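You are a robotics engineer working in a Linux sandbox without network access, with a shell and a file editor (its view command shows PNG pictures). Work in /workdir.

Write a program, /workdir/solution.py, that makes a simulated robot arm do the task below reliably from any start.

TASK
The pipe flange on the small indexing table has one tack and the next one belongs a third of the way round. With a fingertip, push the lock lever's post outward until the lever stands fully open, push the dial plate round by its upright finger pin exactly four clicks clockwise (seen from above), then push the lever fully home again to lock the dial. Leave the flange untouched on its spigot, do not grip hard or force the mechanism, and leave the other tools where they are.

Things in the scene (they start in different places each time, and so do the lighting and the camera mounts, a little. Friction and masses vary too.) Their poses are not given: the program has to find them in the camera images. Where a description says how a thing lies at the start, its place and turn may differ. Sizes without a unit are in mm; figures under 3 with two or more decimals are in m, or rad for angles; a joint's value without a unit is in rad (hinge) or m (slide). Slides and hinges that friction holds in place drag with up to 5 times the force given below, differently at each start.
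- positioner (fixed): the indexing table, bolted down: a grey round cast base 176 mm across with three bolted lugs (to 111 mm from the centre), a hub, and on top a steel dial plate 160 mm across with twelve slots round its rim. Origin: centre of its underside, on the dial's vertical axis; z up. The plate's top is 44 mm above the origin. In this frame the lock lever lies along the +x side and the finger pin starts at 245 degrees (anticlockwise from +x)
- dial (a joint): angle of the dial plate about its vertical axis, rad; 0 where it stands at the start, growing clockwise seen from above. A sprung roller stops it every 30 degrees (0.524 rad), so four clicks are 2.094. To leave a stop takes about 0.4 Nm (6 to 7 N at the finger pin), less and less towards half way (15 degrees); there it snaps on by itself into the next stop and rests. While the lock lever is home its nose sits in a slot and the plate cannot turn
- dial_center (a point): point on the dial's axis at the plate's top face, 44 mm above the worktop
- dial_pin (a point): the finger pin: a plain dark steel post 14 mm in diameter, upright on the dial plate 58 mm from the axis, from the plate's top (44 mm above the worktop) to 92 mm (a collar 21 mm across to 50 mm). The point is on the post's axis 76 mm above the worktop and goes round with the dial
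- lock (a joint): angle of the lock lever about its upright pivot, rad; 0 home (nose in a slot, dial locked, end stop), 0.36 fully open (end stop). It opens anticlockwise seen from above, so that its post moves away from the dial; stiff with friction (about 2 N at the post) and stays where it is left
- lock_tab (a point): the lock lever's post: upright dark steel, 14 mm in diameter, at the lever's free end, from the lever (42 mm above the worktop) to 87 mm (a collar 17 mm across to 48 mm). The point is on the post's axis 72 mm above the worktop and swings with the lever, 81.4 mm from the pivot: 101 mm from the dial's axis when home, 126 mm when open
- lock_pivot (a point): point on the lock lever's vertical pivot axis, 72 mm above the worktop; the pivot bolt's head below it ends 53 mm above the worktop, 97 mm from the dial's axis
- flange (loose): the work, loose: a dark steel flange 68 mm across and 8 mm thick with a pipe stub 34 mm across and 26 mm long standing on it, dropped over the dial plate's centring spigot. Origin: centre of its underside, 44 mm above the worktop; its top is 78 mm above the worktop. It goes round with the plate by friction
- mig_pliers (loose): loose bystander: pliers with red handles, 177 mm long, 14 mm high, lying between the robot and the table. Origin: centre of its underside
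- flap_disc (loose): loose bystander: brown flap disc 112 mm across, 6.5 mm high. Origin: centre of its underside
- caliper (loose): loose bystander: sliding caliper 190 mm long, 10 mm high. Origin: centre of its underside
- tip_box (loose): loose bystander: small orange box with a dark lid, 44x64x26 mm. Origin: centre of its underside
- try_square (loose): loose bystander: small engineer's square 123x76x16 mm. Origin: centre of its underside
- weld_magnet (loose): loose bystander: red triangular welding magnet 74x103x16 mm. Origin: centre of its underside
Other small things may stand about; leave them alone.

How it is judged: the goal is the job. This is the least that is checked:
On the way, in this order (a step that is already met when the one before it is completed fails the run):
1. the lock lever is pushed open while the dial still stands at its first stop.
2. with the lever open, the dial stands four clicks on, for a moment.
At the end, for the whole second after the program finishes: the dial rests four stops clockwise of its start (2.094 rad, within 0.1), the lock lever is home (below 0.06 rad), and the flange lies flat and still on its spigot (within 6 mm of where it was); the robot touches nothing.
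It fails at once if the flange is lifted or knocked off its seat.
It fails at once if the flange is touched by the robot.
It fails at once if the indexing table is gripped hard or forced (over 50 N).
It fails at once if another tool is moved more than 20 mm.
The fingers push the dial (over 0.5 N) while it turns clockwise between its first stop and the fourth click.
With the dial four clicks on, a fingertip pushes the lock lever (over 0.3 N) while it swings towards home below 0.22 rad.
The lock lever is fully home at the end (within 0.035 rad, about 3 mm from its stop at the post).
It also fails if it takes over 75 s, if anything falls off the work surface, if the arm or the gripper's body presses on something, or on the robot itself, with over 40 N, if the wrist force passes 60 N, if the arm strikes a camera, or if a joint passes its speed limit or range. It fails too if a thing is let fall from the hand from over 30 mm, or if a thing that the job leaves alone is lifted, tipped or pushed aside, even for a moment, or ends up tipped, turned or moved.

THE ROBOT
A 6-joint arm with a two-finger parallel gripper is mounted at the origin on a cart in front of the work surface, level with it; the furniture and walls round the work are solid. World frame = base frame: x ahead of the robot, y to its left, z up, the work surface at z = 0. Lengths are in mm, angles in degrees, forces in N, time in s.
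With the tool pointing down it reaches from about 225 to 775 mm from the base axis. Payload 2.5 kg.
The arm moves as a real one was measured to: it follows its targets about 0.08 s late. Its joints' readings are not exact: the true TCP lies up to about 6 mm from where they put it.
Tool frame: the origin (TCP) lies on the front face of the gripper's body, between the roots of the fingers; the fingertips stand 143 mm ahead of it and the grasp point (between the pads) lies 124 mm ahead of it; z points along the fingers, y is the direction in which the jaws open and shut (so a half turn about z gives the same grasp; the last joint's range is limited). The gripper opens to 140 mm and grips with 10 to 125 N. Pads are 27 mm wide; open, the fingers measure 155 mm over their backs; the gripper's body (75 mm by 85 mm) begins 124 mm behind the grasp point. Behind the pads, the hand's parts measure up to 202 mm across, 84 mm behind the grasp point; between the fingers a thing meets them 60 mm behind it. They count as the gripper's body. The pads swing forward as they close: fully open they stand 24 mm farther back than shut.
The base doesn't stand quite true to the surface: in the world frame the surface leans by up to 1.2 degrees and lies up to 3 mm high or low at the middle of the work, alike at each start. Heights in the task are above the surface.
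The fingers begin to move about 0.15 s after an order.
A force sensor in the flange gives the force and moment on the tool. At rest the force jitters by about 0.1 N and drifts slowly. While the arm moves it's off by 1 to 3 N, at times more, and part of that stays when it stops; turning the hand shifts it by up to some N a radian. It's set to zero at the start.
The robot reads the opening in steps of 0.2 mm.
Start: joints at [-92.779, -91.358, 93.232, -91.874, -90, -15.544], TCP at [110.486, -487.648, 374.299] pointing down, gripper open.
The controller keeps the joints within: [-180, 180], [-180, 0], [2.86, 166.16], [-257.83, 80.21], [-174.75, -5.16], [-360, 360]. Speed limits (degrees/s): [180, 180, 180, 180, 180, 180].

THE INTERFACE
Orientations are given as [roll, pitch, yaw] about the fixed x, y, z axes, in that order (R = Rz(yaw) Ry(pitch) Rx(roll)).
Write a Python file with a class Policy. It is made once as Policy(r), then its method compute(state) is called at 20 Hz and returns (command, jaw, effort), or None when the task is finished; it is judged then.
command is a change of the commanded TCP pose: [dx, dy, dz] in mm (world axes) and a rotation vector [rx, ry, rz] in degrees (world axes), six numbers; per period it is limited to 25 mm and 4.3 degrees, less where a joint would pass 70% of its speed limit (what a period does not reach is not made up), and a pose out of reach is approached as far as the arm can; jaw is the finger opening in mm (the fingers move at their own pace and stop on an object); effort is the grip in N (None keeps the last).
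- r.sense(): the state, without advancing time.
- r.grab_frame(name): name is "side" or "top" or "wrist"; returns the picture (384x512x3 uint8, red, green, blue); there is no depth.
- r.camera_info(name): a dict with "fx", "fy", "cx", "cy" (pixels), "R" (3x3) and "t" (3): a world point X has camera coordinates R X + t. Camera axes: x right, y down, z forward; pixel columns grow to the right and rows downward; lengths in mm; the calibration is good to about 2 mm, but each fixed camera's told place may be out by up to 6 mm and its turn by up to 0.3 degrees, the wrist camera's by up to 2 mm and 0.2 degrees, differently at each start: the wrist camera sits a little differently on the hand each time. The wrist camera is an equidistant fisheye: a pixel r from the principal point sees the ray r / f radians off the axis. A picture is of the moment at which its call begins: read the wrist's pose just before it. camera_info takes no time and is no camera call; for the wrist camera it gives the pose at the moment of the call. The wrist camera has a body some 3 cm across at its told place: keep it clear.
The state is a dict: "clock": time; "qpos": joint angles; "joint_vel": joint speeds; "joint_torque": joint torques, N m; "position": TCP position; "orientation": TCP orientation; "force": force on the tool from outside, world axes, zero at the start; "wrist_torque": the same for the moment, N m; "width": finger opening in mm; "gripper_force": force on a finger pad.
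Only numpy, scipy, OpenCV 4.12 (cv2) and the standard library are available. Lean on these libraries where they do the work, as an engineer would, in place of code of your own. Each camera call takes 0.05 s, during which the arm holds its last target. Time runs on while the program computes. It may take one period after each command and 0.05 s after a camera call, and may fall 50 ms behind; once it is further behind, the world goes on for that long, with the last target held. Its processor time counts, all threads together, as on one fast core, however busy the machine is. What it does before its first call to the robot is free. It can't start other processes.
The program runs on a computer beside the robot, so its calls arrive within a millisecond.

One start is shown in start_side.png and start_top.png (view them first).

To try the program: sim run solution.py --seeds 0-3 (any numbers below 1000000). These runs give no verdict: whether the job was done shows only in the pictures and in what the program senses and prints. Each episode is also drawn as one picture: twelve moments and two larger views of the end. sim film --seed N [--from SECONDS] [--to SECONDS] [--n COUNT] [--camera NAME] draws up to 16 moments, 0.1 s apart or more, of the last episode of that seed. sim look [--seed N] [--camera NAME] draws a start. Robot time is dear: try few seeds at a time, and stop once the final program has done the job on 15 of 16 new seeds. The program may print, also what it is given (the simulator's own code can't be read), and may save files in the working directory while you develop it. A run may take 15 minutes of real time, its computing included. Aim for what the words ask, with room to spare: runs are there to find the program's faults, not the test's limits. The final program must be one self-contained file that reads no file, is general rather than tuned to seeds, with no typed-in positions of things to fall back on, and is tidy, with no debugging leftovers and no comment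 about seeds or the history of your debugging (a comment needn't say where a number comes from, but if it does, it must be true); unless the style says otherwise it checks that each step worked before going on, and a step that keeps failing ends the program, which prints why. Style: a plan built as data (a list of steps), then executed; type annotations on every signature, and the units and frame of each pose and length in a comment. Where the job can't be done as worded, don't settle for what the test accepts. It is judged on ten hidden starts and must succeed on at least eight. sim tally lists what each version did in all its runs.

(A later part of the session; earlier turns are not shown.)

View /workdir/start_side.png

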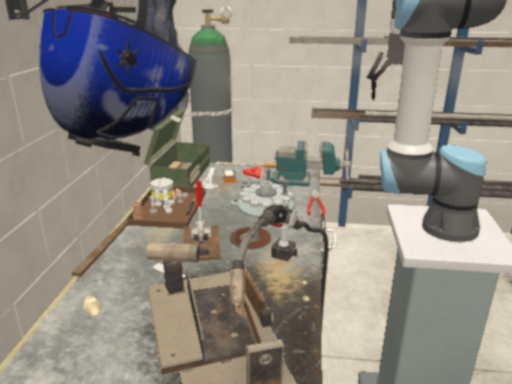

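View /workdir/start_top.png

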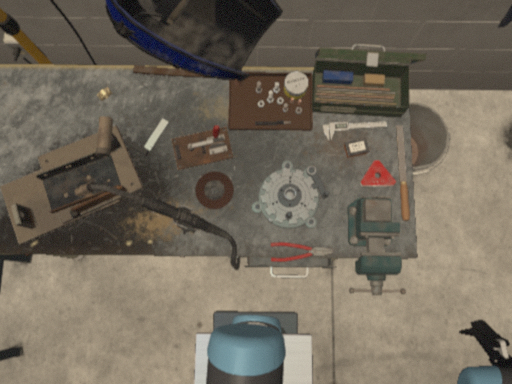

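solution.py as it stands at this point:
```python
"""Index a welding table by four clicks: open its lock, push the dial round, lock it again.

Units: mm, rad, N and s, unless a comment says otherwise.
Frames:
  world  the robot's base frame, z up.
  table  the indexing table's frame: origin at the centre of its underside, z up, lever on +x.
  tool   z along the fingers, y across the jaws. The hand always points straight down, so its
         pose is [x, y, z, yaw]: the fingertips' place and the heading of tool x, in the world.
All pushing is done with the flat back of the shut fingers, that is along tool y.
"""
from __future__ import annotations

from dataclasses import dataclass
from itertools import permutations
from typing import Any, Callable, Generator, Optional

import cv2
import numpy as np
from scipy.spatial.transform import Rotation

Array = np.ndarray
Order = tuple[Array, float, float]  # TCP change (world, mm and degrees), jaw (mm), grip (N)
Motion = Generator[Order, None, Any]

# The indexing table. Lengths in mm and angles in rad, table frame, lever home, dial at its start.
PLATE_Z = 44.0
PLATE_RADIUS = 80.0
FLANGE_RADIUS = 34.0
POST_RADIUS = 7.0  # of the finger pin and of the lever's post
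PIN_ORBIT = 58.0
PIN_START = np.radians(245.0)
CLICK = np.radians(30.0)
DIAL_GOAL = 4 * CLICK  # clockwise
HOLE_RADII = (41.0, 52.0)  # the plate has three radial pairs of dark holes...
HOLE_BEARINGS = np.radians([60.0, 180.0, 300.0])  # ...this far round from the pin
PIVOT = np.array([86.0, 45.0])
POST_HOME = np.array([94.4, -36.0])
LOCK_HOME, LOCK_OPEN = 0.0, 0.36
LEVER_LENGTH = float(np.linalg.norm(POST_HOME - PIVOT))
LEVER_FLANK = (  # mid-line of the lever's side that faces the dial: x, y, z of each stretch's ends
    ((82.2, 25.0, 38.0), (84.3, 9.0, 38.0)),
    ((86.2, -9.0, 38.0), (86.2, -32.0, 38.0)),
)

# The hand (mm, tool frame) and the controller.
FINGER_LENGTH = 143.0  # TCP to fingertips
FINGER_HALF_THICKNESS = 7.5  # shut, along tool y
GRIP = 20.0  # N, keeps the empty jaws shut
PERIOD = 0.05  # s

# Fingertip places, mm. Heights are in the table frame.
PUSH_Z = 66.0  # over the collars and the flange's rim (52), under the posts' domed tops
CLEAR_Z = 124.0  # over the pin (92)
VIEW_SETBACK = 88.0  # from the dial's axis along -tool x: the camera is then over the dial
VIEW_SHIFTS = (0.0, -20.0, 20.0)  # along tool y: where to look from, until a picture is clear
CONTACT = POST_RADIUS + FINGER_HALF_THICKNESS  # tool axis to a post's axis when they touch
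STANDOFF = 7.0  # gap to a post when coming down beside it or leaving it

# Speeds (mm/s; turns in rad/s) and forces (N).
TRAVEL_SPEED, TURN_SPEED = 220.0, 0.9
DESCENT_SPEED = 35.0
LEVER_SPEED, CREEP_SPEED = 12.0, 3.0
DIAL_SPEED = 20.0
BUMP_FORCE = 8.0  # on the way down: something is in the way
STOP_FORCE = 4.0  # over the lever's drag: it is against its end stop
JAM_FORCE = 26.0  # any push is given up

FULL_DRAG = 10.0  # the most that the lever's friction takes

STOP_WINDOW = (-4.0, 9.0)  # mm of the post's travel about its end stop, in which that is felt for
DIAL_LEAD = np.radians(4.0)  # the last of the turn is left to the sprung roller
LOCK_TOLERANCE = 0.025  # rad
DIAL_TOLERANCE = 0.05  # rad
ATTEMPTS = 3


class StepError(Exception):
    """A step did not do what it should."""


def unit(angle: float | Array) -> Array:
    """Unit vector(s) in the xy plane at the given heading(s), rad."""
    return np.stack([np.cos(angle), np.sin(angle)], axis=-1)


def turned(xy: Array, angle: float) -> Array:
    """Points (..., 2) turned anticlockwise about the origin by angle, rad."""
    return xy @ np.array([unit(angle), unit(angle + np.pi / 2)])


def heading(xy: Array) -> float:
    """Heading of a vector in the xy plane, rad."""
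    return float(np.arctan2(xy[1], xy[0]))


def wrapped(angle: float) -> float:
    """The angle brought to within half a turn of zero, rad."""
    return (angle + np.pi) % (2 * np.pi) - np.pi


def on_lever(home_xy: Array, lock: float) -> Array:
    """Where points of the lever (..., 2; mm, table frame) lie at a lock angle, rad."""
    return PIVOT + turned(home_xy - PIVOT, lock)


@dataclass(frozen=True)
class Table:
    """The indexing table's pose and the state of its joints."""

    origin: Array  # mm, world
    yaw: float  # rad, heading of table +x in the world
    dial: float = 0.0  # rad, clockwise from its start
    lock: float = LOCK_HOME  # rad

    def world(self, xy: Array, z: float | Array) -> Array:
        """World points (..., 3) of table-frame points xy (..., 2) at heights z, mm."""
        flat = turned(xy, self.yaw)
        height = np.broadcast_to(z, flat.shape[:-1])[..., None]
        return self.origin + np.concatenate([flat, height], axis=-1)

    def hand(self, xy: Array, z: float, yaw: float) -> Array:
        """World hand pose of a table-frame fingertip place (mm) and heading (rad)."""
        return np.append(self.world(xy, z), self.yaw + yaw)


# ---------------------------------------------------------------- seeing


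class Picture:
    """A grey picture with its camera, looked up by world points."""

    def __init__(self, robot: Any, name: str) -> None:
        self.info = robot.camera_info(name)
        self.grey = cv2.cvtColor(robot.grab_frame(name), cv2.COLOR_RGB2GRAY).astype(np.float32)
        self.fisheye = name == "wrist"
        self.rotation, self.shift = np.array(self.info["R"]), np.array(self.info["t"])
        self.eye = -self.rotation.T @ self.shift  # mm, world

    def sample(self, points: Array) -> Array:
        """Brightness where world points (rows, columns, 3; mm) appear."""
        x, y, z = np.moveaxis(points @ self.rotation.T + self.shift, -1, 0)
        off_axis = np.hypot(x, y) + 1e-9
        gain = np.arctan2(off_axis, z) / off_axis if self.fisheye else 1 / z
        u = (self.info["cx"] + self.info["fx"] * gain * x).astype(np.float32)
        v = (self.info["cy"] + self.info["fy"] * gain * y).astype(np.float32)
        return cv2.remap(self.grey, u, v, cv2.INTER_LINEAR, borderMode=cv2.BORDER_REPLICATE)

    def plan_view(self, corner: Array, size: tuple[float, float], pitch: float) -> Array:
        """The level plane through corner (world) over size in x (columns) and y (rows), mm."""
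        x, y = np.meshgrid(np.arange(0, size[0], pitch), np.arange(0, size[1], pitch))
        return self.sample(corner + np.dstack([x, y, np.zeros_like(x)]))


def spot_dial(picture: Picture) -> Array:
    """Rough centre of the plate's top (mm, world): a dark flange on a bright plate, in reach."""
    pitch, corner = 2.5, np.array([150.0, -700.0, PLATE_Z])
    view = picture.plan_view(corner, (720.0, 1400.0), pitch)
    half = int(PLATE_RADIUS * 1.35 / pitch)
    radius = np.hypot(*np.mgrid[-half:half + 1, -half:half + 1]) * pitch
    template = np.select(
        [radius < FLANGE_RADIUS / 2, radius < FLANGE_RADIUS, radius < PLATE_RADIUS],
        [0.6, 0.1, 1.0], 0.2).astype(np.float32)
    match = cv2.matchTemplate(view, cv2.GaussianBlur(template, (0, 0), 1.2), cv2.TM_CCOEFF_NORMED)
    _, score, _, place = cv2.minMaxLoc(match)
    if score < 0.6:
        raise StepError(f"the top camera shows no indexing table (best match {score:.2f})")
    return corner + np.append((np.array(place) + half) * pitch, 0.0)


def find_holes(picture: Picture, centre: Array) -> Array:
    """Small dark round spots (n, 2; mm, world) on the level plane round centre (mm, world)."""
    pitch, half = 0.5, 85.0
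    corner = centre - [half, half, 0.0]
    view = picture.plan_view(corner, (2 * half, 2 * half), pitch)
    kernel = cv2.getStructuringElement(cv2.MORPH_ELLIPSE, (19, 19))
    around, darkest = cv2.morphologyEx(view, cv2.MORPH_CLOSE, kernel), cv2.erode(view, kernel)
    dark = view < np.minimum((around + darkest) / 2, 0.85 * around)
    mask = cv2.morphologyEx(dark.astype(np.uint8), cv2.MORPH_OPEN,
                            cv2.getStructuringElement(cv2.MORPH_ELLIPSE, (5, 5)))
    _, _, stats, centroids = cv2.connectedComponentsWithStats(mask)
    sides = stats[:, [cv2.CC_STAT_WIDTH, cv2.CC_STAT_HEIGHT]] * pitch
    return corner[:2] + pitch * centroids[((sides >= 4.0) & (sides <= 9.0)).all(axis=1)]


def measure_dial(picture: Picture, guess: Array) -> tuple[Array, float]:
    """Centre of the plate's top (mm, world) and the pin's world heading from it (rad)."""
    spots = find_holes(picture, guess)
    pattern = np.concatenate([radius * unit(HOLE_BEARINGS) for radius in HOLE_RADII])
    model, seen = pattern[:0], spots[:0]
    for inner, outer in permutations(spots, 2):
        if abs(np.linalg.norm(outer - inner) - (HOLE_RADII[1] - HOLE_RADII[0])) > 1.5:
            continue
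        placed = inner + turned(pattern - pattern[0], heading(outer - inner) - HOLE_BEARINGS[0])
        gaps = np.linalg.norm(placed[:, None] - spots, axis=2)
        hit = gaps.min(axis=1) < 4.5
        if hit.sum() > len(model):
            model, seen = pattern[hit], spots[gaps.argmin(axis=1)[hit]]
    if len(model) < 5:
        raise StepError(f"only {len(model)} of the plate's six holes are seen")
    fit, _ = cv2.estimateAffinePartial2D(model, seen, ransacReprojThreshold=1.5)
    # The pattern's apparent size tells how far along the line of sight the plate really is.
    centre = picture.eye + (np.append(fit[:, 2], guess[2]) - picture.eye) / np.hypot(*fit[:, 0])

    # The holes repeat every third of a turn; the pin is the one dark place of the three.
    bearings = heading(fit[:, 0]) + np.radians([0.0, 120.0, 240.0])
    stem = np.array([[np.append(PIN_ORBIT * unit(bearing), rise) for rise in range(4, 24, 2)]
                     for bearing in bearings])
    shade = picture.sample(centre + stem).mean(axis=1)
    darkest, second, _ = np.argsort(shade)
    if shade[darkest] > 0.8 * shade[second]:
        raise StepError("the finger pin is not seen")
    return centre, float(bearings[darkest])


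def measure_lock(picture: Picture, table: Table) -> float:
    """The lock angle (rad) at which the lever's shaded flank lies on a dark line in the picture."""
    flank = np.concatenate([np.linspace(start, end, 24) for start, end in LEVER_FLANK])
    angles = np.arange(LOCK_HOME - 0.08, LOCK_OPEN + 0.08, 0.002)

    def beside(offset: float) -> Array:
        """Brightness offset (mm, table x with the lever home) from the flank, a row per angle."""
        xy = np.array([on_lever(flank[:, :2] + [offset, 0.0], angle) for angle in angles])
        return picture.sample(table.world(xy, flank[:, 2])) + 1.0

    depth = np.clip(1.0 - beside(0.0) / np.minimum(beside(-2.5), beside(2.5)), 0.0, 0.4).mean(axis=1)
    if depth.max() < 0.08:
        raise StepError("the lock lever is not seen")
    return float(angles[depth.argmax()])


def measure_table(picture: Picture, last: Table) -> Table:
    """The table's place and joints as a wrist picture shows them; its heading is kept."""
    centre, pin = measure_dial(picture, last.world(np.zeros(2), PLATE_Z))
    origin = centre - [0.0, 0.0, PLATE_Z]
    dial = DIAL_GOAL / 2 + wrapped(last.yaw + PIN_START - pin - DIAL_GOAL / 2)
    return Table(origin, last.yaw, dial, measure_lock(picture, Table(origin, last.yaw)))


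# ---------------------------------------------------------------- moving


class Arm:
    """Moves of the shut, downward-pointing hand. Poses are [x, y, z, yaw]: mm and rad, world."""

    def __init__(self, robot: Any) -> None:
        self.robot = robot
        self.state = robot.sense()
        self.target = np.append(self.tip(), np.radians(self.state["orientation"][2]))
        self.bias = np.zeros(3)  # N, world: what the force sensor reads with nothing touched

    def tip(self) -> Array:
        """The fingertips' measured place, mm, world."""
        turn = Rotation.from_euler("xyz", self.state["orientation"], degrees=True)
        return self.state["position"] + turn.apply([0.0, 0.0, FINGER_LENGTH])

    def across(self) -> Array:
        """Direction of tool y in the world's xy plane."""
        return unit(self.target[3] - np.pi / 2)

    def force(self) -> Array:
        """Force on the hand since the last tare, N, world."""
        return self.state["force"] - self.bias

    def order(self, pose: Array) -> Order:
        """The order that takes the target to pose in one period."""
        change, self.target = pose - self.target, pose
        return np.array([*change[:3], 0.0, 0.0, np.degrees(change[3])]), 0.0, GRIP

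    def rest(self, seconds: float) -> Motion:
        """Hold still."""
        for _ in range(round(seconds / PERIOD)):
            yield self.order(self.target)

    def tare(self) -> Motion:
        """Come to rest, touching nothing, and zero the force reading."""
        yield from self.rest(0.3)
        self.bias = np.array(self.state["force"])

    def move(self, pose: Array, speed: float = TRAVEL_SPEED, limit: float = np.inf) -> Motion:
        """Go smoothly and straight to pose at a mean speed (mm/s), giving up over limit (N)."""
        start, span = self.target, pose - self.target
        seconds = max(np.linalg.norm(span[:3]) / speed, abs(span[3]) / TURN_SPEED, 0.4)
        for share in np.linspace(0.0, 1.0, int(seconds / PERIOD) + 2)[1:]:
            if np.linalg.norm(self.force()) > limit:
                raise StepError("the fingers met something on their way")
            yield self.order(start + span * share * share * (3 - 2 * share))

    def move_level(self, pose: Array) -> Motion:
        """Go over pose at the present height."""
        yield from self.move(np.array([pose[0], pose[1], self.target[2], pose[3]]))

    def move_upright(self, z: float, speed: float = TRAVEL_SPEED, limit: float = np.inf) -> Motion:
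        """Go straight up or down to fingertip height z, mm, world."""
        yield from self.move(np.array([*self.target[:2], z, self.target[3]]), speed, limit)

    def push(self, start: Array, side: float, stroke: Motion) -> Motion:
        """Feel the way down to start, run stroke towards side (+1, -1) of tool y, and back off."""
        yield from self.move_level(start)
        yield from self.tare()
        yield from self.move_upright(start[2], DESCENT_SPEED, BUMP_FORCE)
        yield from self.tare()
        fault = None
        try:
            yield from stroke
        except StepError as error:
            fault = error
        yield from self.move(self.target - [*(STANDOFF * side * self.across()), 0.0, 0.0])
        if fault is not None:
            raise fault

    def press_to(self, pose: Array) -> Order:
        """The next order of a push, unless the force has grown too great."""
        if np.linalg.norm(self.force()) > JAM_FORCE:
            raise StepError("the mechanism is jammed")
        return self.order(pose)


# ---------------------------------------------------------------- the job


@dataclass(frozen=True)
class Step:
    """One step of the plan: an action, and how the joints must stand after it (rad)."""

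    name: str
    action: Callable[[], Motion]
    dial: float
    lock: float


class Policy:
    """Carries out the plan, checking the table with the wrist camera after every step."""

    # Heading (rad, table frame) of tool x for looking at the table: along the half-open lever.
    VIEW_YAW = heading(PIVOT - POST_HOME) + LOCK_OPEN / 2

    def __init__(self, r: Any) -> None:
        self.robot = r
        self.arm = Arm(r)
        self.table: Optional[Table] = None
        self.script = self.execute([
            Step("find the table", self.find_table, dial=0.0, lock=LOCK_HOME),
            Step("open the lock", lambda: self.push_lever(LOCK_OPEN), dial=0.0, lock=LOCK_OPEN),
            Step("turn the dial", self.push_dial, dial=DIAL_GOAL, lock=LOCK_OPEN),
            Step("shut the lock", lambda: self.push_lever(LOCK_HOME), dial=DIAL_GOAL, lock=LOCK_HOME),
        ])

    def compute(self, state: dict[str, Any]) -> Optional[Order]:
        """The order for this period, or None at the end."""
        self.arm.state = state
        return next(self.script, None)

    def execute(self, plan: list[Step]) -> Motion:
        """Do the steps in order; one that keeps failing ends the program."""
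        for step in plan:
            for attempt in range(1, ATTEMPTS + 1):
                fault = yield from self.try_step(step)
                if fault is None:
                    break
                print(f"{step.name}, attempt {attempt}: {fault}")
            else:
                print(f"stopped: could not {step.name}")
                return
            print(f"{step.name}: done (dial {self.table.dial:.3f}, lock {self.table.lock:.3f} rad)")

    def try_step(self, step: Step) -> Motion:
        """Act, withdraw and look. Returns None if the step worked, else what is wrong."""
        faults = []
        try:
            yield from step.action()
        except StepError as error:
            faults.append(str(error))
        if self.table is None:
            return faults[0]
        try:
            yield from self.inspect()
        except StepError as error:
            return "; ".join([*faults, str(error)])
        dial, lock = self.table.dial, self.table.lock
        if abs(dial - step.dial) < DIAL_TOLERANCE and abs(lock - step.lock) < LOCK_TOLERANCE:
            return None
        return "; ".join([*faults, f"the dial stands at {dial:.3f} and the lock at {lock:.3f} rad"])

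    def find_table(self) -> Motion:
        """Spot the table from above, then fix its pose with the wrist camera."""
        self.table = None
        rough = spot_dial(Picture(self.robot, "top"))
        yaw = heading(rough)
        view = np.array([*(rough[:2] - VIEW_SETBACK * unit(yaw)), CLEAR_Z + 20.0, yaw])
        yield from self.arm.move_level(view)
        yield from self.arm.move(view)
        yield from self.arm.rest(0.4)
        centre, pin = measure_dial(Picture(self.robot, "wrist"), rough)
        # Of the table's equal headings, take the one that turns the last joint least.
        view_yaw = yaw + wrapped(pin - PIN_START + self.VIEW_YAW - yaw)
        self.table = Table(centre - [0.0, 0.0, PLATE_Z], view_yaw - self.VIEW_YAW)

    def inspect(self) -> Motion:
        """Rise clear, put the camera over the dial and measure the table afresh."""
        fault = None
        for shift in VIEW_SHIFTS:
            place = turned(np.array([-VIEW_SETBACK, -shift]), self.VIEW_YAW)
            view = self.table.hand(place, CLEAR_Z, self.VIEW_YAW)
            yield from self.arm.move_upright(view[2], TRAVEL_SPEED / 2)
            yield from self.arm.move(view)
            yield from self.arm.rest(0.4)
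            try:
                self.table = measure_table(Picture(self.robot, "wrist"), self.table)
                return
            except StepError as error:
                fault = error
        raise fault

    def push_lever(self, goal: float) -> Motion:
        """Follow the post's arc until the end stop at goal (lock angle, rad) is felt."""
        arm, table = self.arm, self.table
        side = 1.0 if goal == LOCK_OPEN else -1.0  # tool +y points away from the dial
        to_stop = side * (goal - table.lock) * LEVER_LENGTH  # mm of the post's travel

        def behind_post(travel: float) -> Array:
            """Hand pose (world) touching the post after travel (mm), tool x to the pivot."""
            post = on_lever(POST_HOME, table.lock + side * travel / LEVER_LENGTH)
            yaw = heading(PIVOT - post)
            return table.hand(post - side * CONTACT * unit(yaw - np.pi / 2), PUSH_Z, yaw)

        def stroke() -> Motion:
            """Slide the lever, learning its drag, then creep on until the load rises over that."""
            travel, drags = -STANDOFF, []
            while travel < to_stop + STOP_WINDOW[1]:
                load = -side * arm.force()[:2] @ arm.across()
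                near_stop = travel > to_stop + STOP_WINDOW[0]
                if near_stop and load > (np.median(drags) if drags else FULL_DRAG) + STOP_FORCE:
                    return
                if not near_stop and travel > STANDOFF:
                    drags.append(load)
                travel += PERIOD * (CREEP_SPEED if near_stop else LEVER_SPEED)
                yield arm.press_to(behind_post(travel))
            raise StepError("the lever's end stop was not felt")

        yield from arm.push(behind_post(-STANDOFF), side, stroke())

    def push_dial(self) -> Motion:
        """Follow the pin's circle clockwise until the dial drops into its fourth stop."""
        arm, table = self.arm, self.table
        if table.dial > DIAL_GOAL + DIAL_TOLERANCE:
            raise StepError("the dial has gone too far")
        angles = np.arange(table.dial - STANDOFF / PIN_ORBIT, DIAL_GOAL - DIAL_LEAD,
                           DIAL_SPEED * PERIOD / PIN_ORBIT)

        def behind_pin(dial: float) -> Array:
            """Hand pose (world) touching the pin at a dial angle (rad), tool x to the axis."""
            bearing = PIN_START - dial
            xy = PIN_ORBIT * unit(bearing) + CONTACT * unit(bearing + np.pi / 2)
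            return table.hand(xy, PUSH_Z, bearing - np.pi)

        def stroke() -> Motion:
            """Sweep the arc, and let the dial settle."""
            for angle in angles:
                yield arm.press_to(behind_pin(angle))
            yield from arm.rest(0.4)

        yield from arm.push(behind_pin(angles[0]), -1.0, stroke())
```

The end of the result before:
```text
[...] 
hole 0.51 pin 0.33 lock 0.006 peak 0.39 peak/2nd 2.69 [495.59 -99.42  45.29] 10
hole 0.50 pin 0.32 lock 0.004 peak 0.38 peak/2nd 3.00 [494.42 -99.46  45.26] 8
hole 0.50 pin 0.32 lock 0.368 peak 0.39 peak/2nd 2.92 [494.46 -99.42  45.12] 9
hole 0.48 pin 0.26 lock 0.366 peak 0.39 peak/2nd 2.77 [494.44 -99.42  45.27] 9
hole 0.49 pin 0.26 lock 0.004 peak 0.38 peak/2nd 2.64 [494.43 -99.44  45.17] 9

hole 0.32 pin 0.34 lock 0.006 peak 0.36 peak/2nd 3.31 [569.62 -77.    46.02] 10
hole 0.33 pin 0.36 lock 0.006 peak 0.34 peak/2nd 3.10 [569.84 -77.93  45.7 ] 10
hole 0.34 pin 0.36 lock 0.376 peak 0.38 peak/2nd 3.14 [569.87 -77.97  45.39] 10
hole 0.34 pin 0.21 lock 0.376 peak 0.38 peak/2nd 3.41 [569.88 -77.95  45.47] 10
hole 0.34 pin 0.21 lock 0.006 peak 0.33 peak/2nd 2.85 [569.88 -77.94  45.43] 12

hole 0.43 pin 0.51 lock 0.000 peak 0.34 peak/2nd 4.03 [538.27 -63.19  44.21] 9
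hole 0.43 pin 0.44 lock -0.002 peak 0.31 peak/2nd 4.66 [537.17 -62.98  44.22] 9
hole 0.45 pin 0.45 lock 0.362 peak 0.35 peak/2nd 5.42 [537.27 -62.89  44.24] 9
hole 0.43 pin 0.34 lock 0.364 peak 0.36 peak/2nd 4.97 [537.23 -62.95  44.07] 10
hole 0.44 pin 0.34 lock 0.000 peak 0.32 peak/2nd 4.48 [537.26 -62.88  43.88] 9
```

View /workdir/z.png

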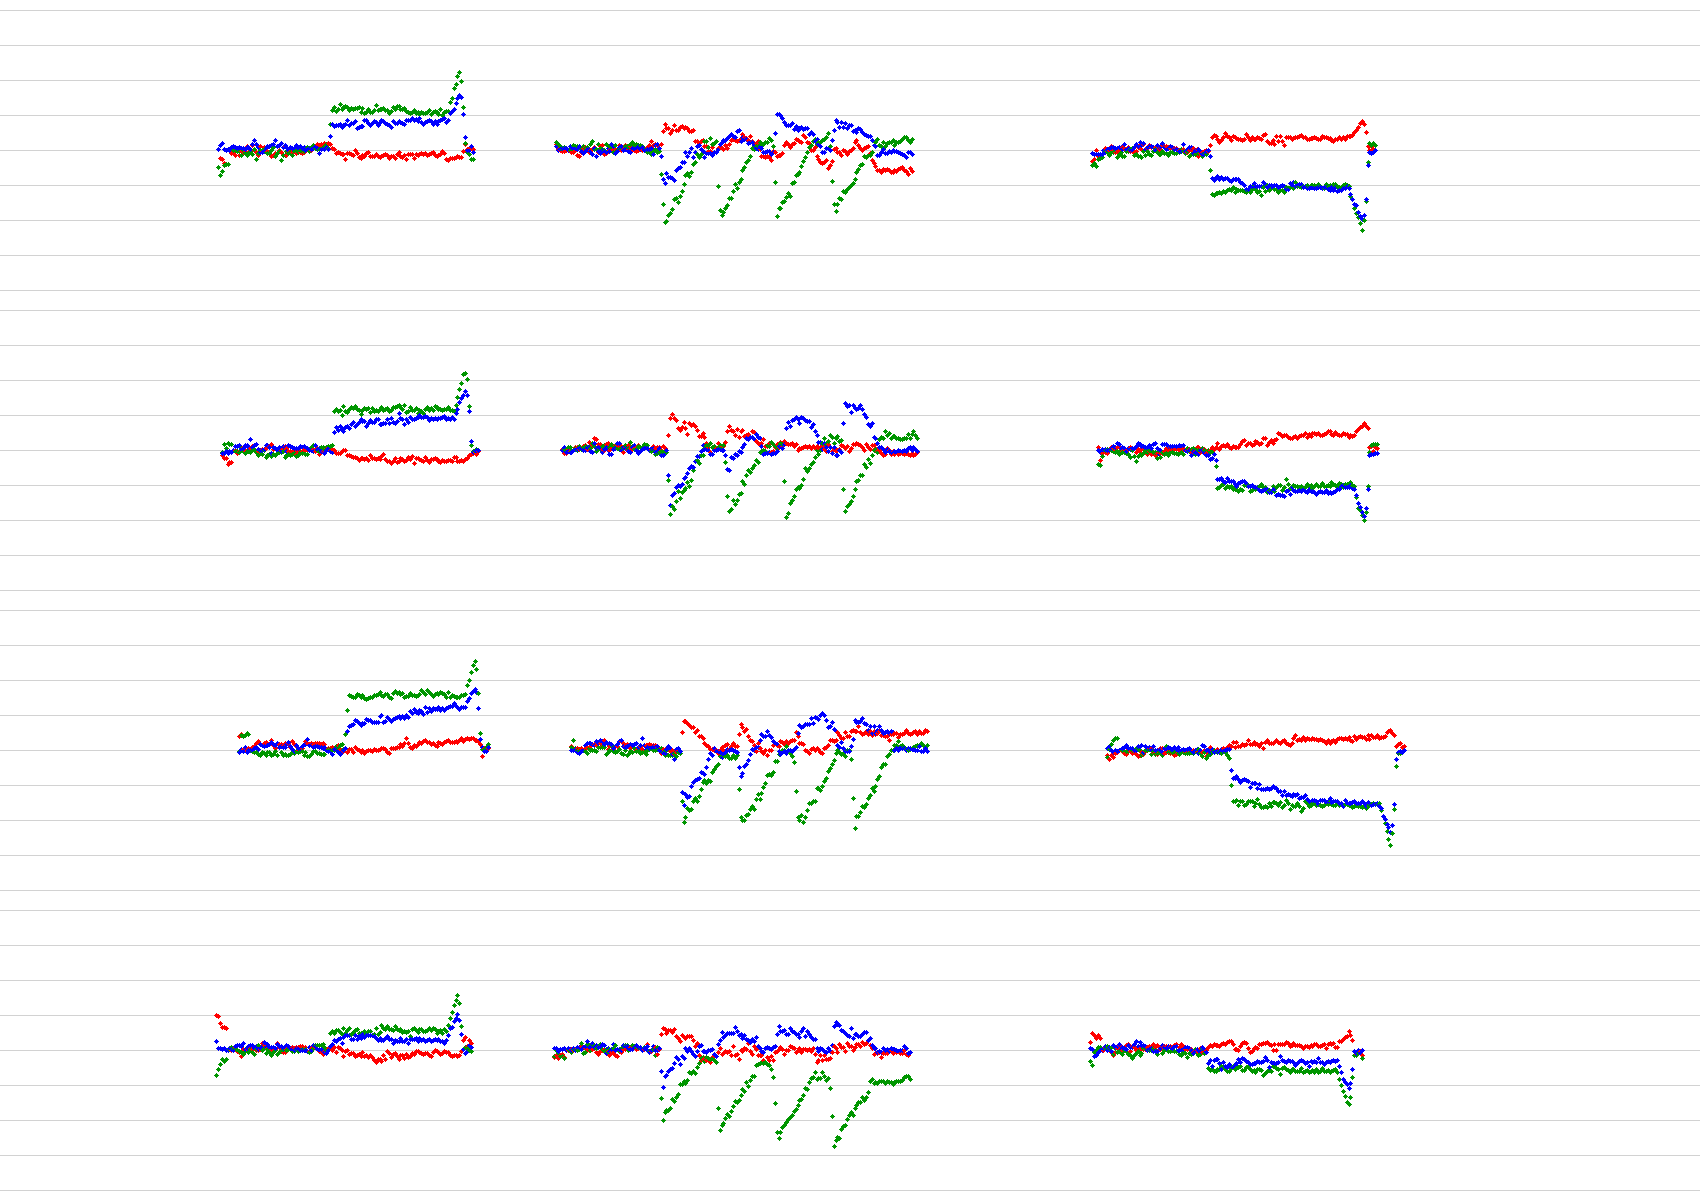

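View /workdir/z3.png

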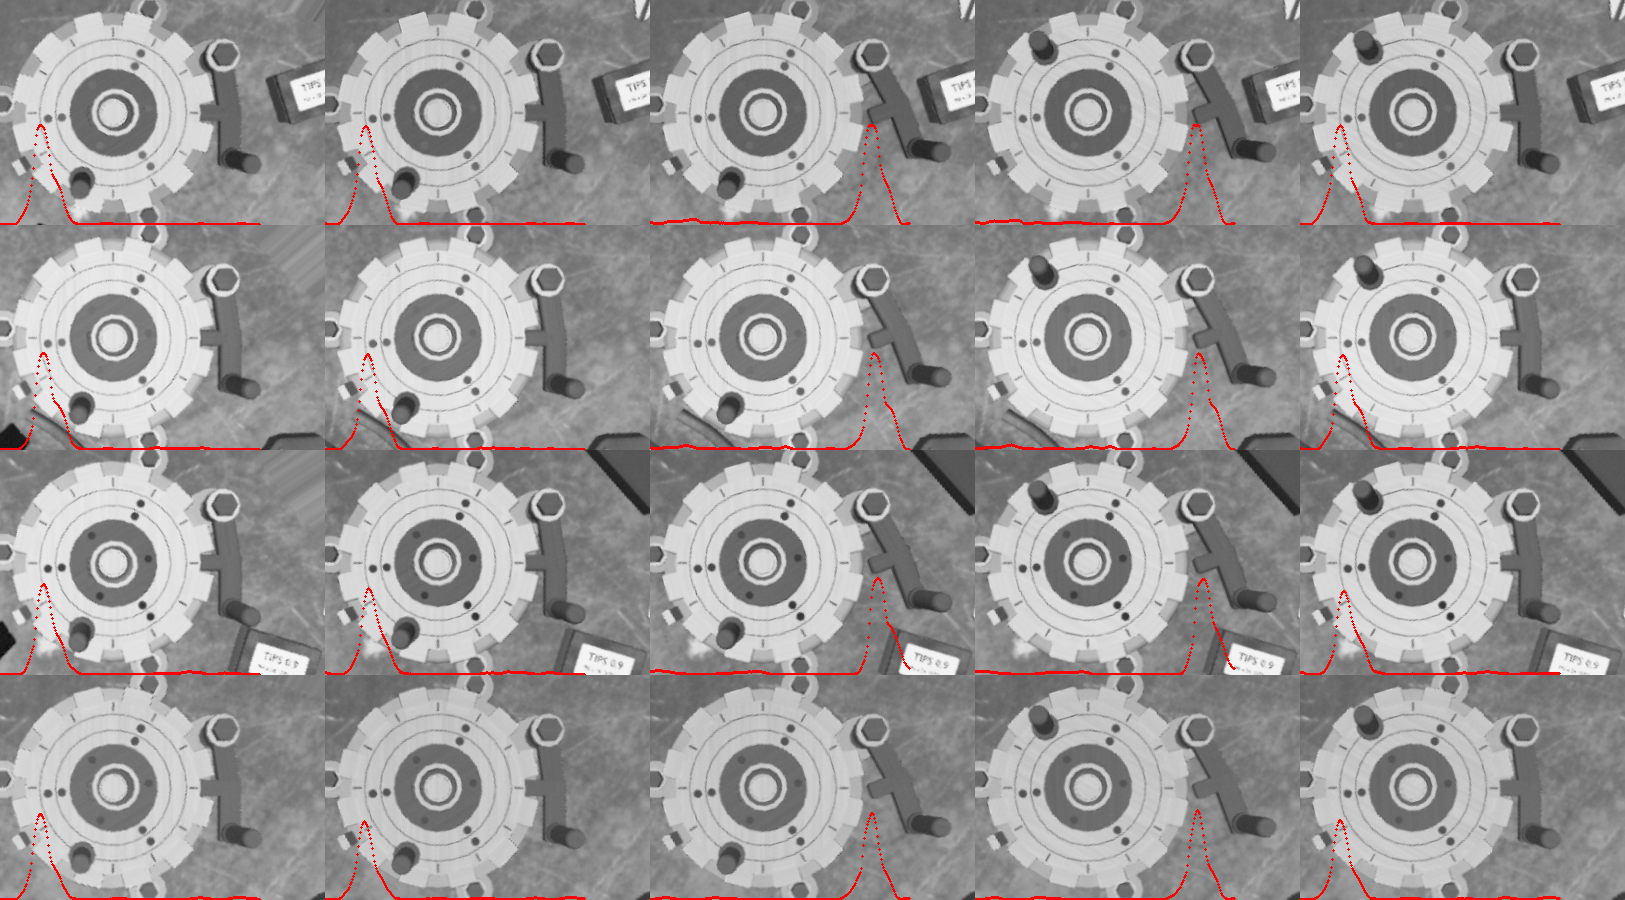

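```bash
cd /workdir; python3 - <<'E'
s=open('solution.py').read()
def rep(a,b):
    global s
    assert s.count(a)==1,a
    s=s.replace(a,b)
rep('''    depth = np.clip(1.0 - beside(0.0) / np.minimum(beside(-2.5), beside(2.5)), 0.0, 0.4).mean(axis=1)
''','''    shade = beside(0.0) / np.minimum(beside(-2.5), beside(2.5))
    depth = np.maximum(1.0 - shade, 0.0).mean(axis=1)
''')
rep('return float(angles[depth.argmax()])','return float(np.clip(angles[depth.argmax()], LOCK_HOME, LOCK_OPEN))  # it has end stops')
rep('''        view = np.array([*(rough[:2] - VIEW_SETBACK * unit(yaw)), CLEAR_Z + 20.0, yaw])
''','''        height = CLEAR_Z + 20.0  # mm, world: higher, as the table's height is not yet measured
        view = np.array([*(rough[:2] - VIEW_SETBACK * unit(yaw)), height, yaw])
''')
rep('''            Step("shut the lock", lambda: self.push_lever(LOCK_HOME), dial=DIAL_GOAL, lock=LOCK_HOME),
''','''            Step("shut the lock", lambda: self.push_lever(LOCK_HOME),
                 dial=DIAL_GOAL, lock=LOCK_HOME),
''')
rep('''    pitch, corner = 2.5, np.array([150.0, -700.0, PLATE_Z])
''','''    pitch = 2.5  # mm per pixel
    corner = np.array([150.0, -700.0, PLATE_Z])  # mm, world: the search spans the reach ahead
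''')
rep("    pitch, half = 0.5, 85.0\n","    pitch, half = 0.5, 85.0  # mm per pixel; mm searched either side of centre\n")
rep('''            travel, drags = -STANDOFF, []
''','''            travel, drags = -STANDOFF, []  # mm from first touching the post; N
''')
rep('"""The order that takes the target to pose in one period."""','"""The order that takes the target to pose (world) in one period."""')
rep('''        lock_placeholder''','') if 0 else None
open('solution.py','w').write(s)
E
awk 'length>100' solution.py; python3 dev/marg.py 6 | cut -c1-52 | grep . | awk 'NR%5>1||NR%5==0' | head -30; sed -n 1,80p solution.py; sim run solution.py --seeds 100-107
```

```text
hole 0.30 pin 0.35 lock 0.000 peak 0.32 peak/2nd 4.1
hole 0.30 pin 0.35 lock 0.360 peak 0.33 peak/2nd 3.3
hole 0.30 pin 0.29 lock 0.360 peak 0.33 peak/2nd 3.3
hole 0.31 pin 0.29 lock 0.000 peak 0.32 peak/2nd 5.4
hole 0.42 pin 0.46 lock 0.008 peak 0.28 peak/2nd 4.3
hole 0.42 pin 0.48 lock 0.360 peak 0.29 peak/2nd 2.2
hole 0.42 pin 0.43 lock 0.360 peak 0.29 peak/2nd 2.1
hole 0.42 pin 0.42 lock 0.008 peak 0.28 peak/2nd 3.6
hole 0.52 pin 0.33 lock 0.000 peak 0.45 peak/2nd 4.0
hole 0.52 pin 0.34 lock 0.360 peak 0.49 peak/2nd 3.8
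hole 0.53 pin 0.31 lock 0.360 peak 0.50 peak/2nd 4.1
hole 0.53 pin 0.30 lock 0.000 peak 0.46 peak/2nd 4.4
hole 0.50 pin 0.32 lock 0.004 peak 0.40 peak/2nd 3.1
hole 0.50 pin 0.32 lock 0.360 peak 0.40 peak/2nd 2.4
hole 0.48 pin 0.26 lock 0.360 peak 0.40 peak/2nd 2.4
hole 0.49 pin 0.26 lock 0.004 peak 0.39 peak/2nd 2.7
hole 0.33 pin 0.36 lock 0.006 peak 0.35 peak/2nd 3.1
hole 0.34 pin 0.36 lock 0.360 peak 0.40 peak/2nd 1.9
hole 0.34 pin 0.21 lock 0.360 peak 0.40 peak/2nd 2.0
hole 0.34 pin 0.21 lock 0.006 peak 0.34 peak/2nd 2.8
hole 0.43 pin 0.44 lock 0.000 peak 0.31 peak/2nd 5.3
hole 0.45 pin 0.45 lock 0.360 peak 0.35 peak/2nd 4.7
hole 0.43 pin 0.34 lock 0.360 peak 0.36 peak/2nd 3.9
hole 0.44 pin 0.34 lock 0.000 peak 0.32 peak/2nd 4.4
"""Index a welding table by four clicks: open its lock, push the dial round, lock it again.

Units: mm, rad, N and s, unless a comment says otherwise.
Frames:
  world  the robot's base frame, z up.
  table  the indexing table's frame: origin at the centre of its underside, z up, lever on +x.
  tool   z along the fingers, y across the jaws. The hand always points straight down, so its
         pose is [x, y, z, yaw]: the fingertips' place and the heading of tool x, in the world.
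All pushing is done with the flat back of the shut fingers, that is along tool y.
"""
from __future__ import annotations

from dataclasses import dataclass
from itertools import permutations
from typing import Any, Callable, Generator, Optional

import cv2
import numpy as np
from scipy.spatial.transform import Rotation

Array = np.ndarray
Order = tuple[Array, float, float]  # TCP change (world, mm and degrees), jaw (mm), grip (N)
Motion = Generator[Order, None, Any]

# The indexing table. Lengths in mm and angles in rad, table frame, lever home, dial at its start.
PLATE_Z = 44.0
PLATE_RADIUS = 80.0
FLANGE_RADIUS = 34.0
POST_RADIUS = 7.0  # of the finger pin and of the lever's post
PIN_ORBIT = 58.0
PIN_START = np.radians(245.0)
CLICK = np.radians(30.0)
DIAL_GOAL = 4 * CLICK  # clockwise
HOLE_RADII = (41.0, 52.0)  # the plate has three radial pairs of dark holes...
HOLE_BEARINGS = np.radians([60.0, 180.0, 300.0])  # ...this far round from the pin
PIVOT = np.array([86.0, 45.0])
POST_HOME = np.array([94.4, -36.0])
LOCK_HOME, LOCK_OPEN = 0.0, 0.36
LEVER_LENGTH = float(np.linalg.norm(POST_HOME - PIVOT))
LEVER_FLANK = (  # mid-line of the lever's side that faces the dial: x, y, z of each stretch's ends
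    ((82.2, 25.0, 38.0), (84.3, 9.0, 38.0)),
    ((86.2, -9.0, 38.0), (86.2, -32.0, 38.0)),
)

# The hand (mm, tool frame) and the controller.
FINGER_LENGTH = 143.0  # TCP to fingertips
FINGER_HALF_THICKNESS = 7.5  # shut, along tool y
GRIP = 20.0  # N, keeps the empty jaws shut
PERIOD = 0.05  # s

# Fingertip places, mm. Heights are in the table frame.
PUSH_Z = 66.0  # over the collars and the flange's rim (52), under the posts' domed tops
CLEAR_Z = 124.0  # over the pin (92)
VIEW_SETBACK = 88.0  # from the dial's axis along -tool x: the camera is then over the dial
VIEW_SHIFTS = (0.0, -20.0, 20.0)  # along tool y: where to look from, until a picture is clear
CONTACT = POST_RADIUS + FINGER_HALF_THICKNESS  # tool axis to a post's axis when they touch
STANDOFF = 7.0  # gap to a post when coming down beside it or leaving it

# Speeds (mm/s; turns in rad/s) and forces (N).
TRAVEL_SPEED, TURN_SPEED = 220.0, 0.9
DESCENT_SPEED = 35.0
LEVER_SPEED, CREEP_SPEED = 12.0, 3.0
DIAL_SPEED = 20.0
BUMP_FORCE = 8.0  # on the way down: something is in the way
STOP_FORCE = 4.0  # over the lever's drag: it is against its end stop
JAM_FORCE = 26.0  # any push is given up

FULL_DRAG = 10.0  # the most that the lever's friction takes

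STOP_WINDOW = (-4.0, 9.0)  # mm of the post's travel about its end stop, in which that is felt for
DIAL_LEAD = np.radians(4.0)  # the last of the turn is left to the sprung roller
LOCK_TOLERANCE = 0.025  # rad
DIAL_TOLERANCE = 0.05  # rad
ATTEMPTS = 3


class StepError(Exception):
    """A step did not do what it should."""


seed 100: ran (38.9 s)
  peaks (forces smoothed over 0.04 s; joint_speed as a share of its limit): {'wrist_N': 9.59, 'joint_speed': 0.47}
  printed:
    find the table: done (dial 0.000, lock 0.002 rad)
    open the lock: done (dial -0.000, lock 0.360 rad)
    turn the dial: done (dial 2.095, lock 0.360 rad)
    shut the lock: done (dial 2.095, lock 0.000 rad)
seed 101: ran (39.3 s)
  peaks (forces smoothed over 0.04 s; joint_speed as a share of its limit): {'wrist_N': 13.06, 'joint_speed': 0.47}
  printed:
    find the table: done (dial -0.000, lock 0.004 rad)
    open the lock: done (dial -0.000, lock 0.360 rad)
    turn the dial: done (dial 2.094, lock 0.360 rad)
    shut the lock: done (dial 2.094, lock 0.004 rad)
seed 102: ran (39.25 s)
  peaks (forces smoothed over 0.04 s; joint_speed as a share of its limit): {'wrist_N': 18.37, 'joint_speed': 0.48}
  printed:
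    find the table: done (dial -0.002, lock 0.008 rad)
    open the lock: done (dial -0.002, lock 0.360 rad)
    turn the dial: done (dial 2.091, lock 0.360 rad)
    shut the lock: done (dial 2.091, lock 0.004 rad)
seed 103: ran (39.65 s)
  peaks (forces smoothed over 0.04 s; joint_speed as a share of its limit): {'wrist_N': 17.05, 'joint_speed': 0.47}
  printed:
    find the table: done (dial -0.001, lock 0.006 rad)
    open the lock: done (dial -0.001, lock 0.360 rad)
    turn the dial: done (dial 2.093, lock 0.360 rad)
    shut the lock: done (dial 2.092, lock 0.004 rad)
seed 104: ran (39.65 s)
  peaks (forces smoothed over 0.04 s; joint_speed as a share of its limit): {'wrist_N': 19.24, 'joint_speed': 0.47}
  printed:
    find the table: done (dial -0.001, lock 0.008 rad)
    open the lock: done (dial -0.001, lock 0.360 rad)
    turn the dial: done (dial 2.093, lock 0.360 rad)
    shut the lock: done (dial 2.094, lock 0.006 rad)
seed 105: ran (39.35 s)
  peaks (forces smoothed over 0.04 s; joint_speed as a share of its limit): {'wrist_N': 15.54, 'joint_speed': 0.47}
  printed:
    find the table: done (dial -0.002, lock 0.000 rad)
    open the lock: done (dial -0.001, lock 0.360 rad)
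    turn the dial: done (dial 2.094, lock 0.360 rad)
    shut the lock: done (dial 2.094, lock 0.000 rad)
seed 106: ran (38.95 s)
  peaks (forces smoothed over 0.04 s; joint_speed as a share of its limit): {'wrist_N': 12.14, 'joint_speed': 0.47}
  printed:
    find the table: done (dial 0.000, lock 0.000 rad)
    open the lock: done (dial -0.001, lock 0.360 rad)
    turn the dial: done (dial 2.092, lock 0.360 rad)
    shut the lock: done (dial 2.092, lock 0.000 rad)
seed 107: ran (39.3 s)
  peaks (forces smoothed over 0.04 s; joint_speed as a share of its limit): {'wrist_N': 14.99, 'joint_speed': 0.47}
  printed:
    find the table: done (dial 0.000, lock 0.000 rad)
    open the lock: done (dial -0.000, lock 0.360 rad)
    turn the dial: done (dial 2.096, lock 0.360 rad)
    shut the lock: done (dial 2.096, lock 0.004 rad)
seed 100 drawn, picture: /workdir/pics/film_16_100.png
seed 101 drawn, picture: /workdir/pics/film_16_101.png
seed 102 drawn, picture: /workdir/pics/film_16_102.png
seed 103 drawn, picture: /workdir/pics/film_16_103.png
seed 104 drawn, picture: /workdir/pics/film_16_104.png
seed 105 drawn, picture: /workdir/pics/film_16_105.png
seed 106 drawn, picture: /workdir/pics/film_16_106.png
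seed 107 drawn, picture: /workdir/pics/film_16_107.png
8 run
```

```bash
cd /workdir; sim run solution.py --seeds 108-115 | grep -v -e drawn -e printed; sim tally; python3 -c "
import cv2,glob,numpy as np
I=[cv2.imread(glob.glob(f'pics/film_*_{s}.png')[0])[675:1000,120:520] for s in range(100,116)]
cv2.imwrite('z.png',np.vstack([np.hstack(I[i:i+4]) for i in range(0,16,4)]))"; sim film --seed 104 --from 7 --to 38 --n 16 --camera wrist
```

View /workdir/z.png

```text
seed 108: ran (39.6 s)
  peaks (forces smoothed over 0.04 s; joint_speed as a share of its limit): {'wrist_N': 18.87, 'joint_speed': 0.47}
    find the table: done (dial -0.001, lock 0.002 rad)
    open the lock: done (dial -0.001, lock 0.360 rad)
    turn the dial: done (dial 2.094, lock 0.360 rad)
    shut the lock: done (dial 2.094, lock 0.002 rad)
seed 109: ran (39.05 s)
  peaks (forces smoothed over 0.04 s; joint_speed as a share of its limit): {'wrist_N': 11.87, 'joint_speed': 0.47}
    find the table: done (dial 0.002, lock 0.000 rad)
    open the lock: done (dial 0.001, lock 0.360 rad)
    turn the dial: done (dial 2.096, lock 0.360 rad)
    shut the lock: done (dial 2.096, lock 0.000 rad)
seed 110: ran (39.4 s)
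  peaks (forces smoothed over 0.04 s; joint_speed as a share of its limit): {'wrist_N': 16.57, 'joint_speed': 0.47}
    find the table: done (dial -0.001, lock 0.004 rad)
    open the lock: done (dial -0.001, lock 0.360 rad)
    turn the dial: done (dial 2.093, lock 0.360 rad)
    shut the lock: done (dial 2.092, lock 0.002 rad)
seed 111: ran (39.1 s)
  peaks (forces smoothed over 0.04 s; joint_speed as a share of its limit): {'wrist_N': 12.64, 'joint_speed': 0.47}
    find the table: done (dial -0.001, lock 0.004 rad)
    open the lock: done (dial -0.001, lock 0.360 rad)
    turn the dial: done (dial 2.093, lock 0.360 rad)
    shut the lock: done (dial 2.094, lock 0.002 rad)
seed 112: ran (39.25 s)
  peaks (forces smoothed over 0.04 s; joint_speed as a share of its limit): {'wrist_N': 16.92, 'joint_speed': 0.48}
    find the table: done (dial -0.001, lock 0.000 rad)
    open the lock: done (dial -0.001, lock 0.360 rad)
    turn the dial: done (dial 2.092, lock 0.360 rad)
    shut the lock: done (dial 2.092, lock 0.000 rad)
seed 113: ran (39.15 s)
  peaks (forces smoothed over 0.04 s; joint_speed as a share of its limit): {'wrist_N': 16.96, 'joint_speed': 0.48}
    find the table: done (dial -0.001, lock 0.002 rad)
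    open the lock: done (dial -0.001, lock 0.360 rad)
    turn the dial: done (dial 2.095, lock 0.360 rad)
    shut the lock: done (dial 2.096, lock 0.004 rad)
seed 114: ran (39.45 s)
  peaks (forces smoothed over 0.04 s; joint_speed as a share of its limit): {'wrist_N': 12.64, 'joint_speed': 0.46}
    find the table: done (dial -0.001, lock 0.002 rad)
    open the lock: done (dial -0.001, lock 0.360 rad)
    turn the dial: done (dial 2.095, lock 0.360 rad)
    shut the lock: done (dial 2.095, lock 0.000 rad)
seed 115: ran (39.2 s)
  peaks (forces smoothed over 0.04 s; joint_speed as a share of its limit): {'wrist_N': 14.83, 'joint_speed': 0.47}
    find the table: done (dial 0.000, lock 0.002 rad)
    open the lock: done (dial -0.000, lock 0.360 rad)
    turn the dial: done (dial 2.094, lock 0.360 rad)
    shut the lock: done (dial 2.093, lock 0.002 rad)
8 run
version 1, dev/p0.py: 1 runs, on seeds 0; peak wrist force 0 N, highest fall 0 mm, largest shift of a thing to be left alone 0 mm
version 2, dev/p1.py: 1 runs, on seeds 0; peak wrist force 2 N, highest fall 0 mm, largest shift of a thing to be left alone 0 mm
version 3, dev/logged.py: 2 runs, on seeds 0-1; peak wrist force 16 N, highest fall 0 mm, largest shift of a thing to be left alone 0 mm
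version 4, dev/logged.py: 4 runs, on seeds 2-5; peak wrist force 17 N, highest fall 0 mm, largest shift of a thing to be left alone 0 mm
version 5, solution.py as it stands: 16 runs, on seeds 100-115; peak wrist force 19 N, highest fall 0 mm, largest shift of a thing to be left alone 0 mm
picture: /workdir/pics/part_0_104.png
```

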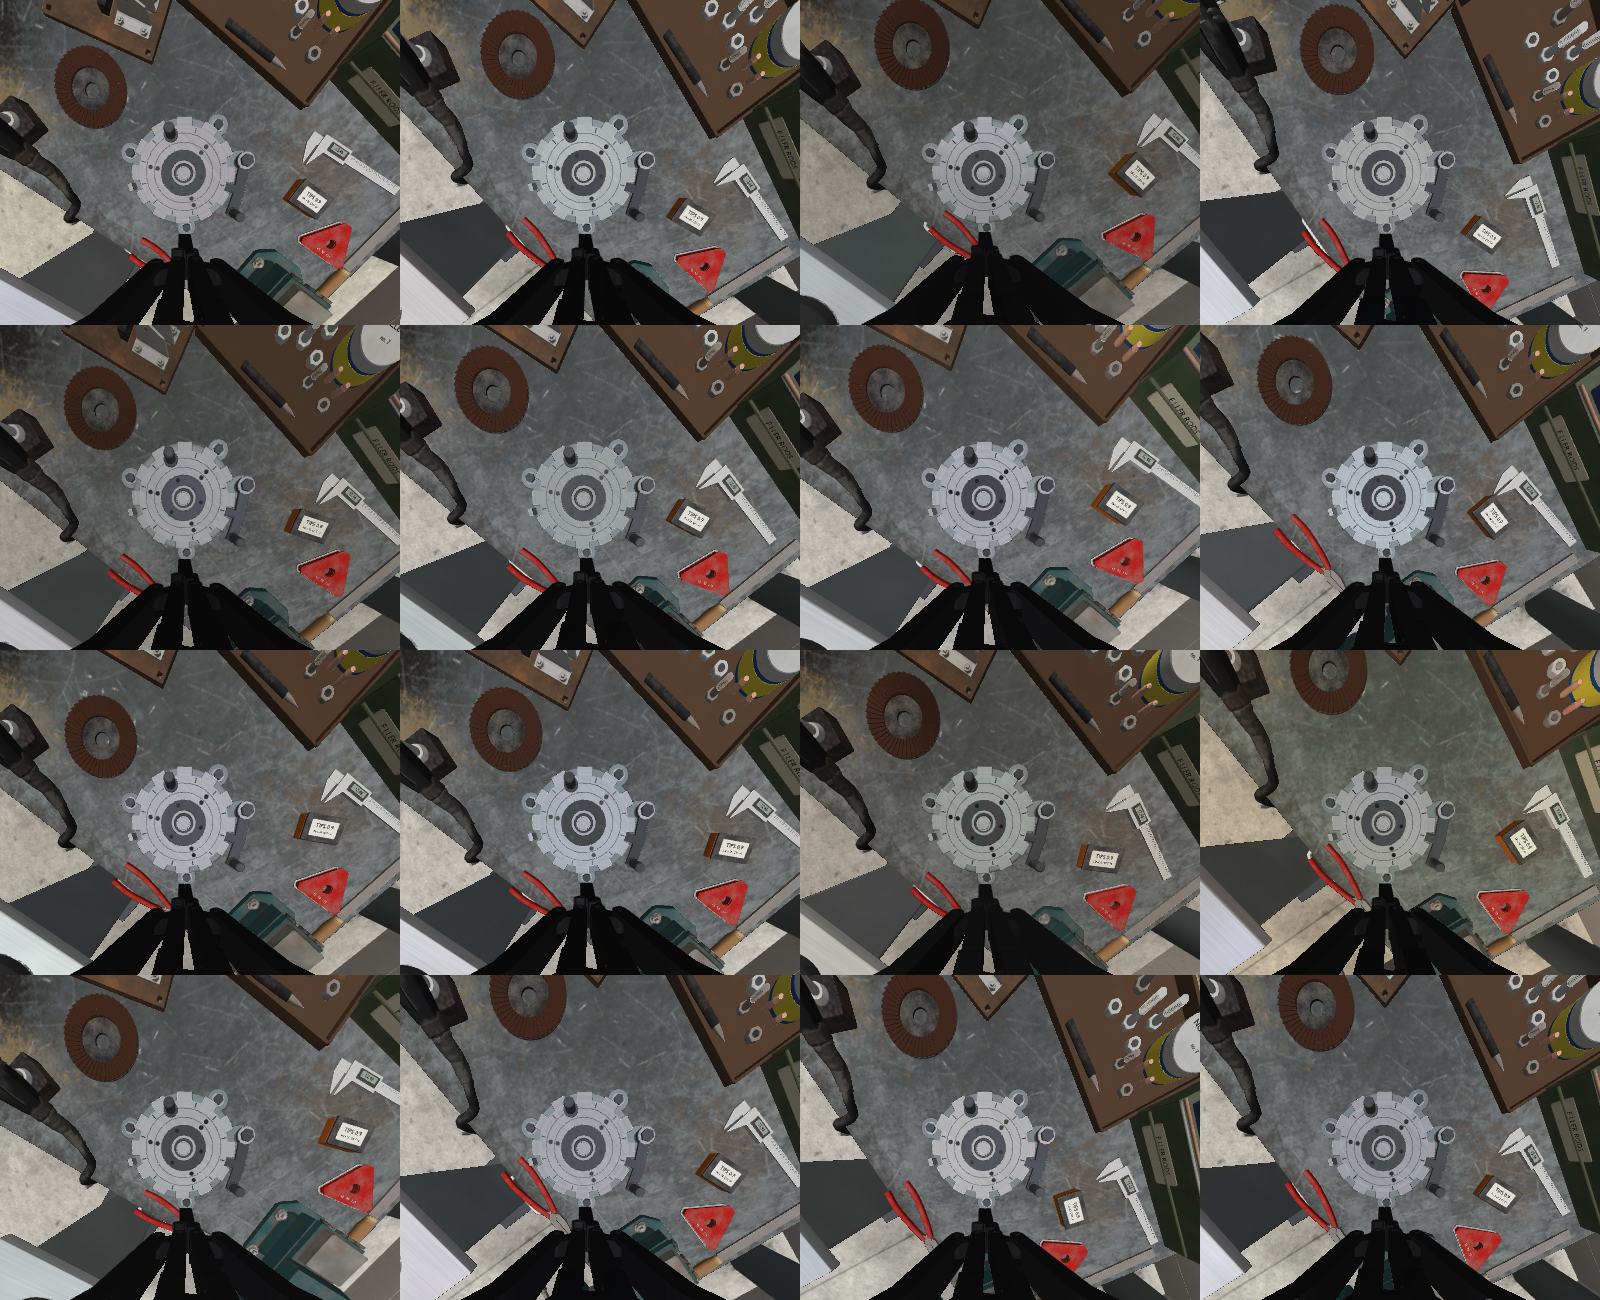

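View /workdir/pics/part_0_104.png

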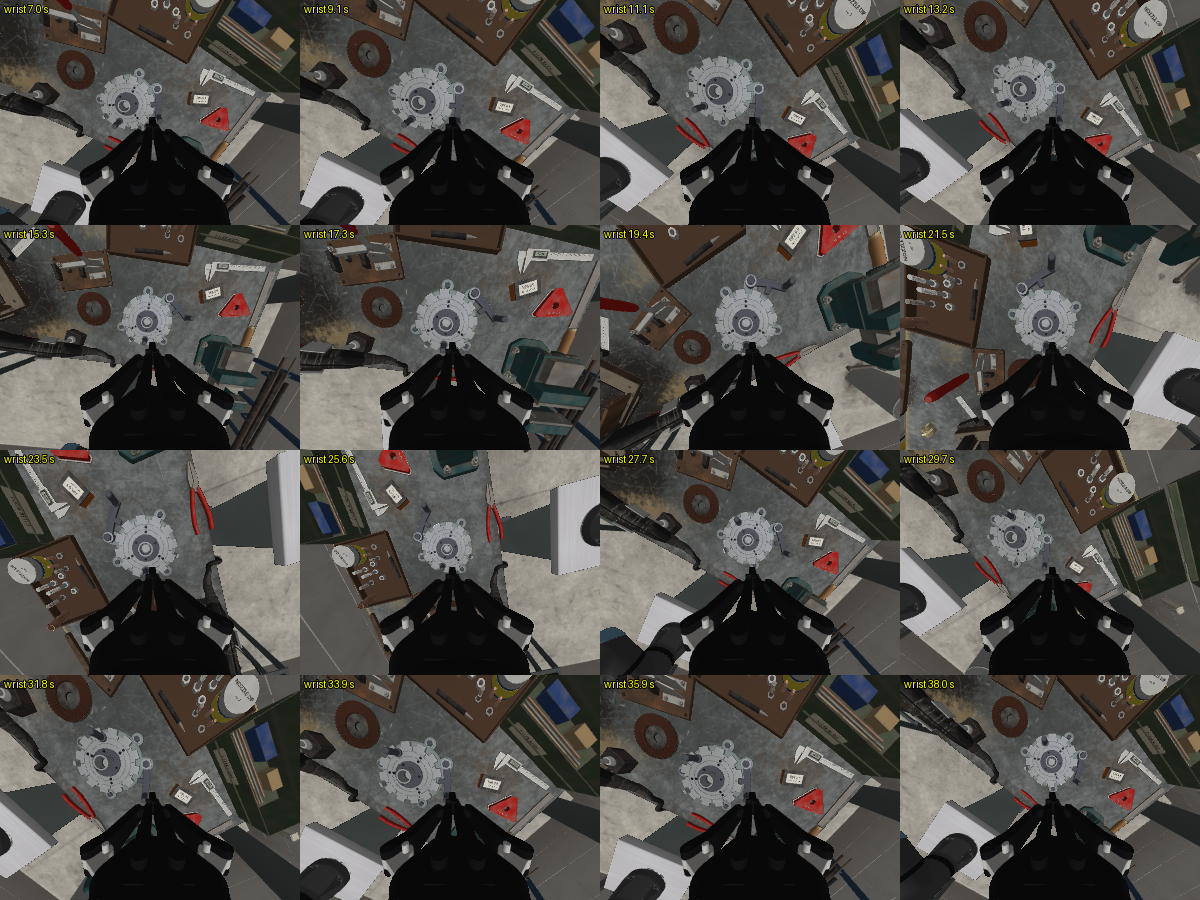

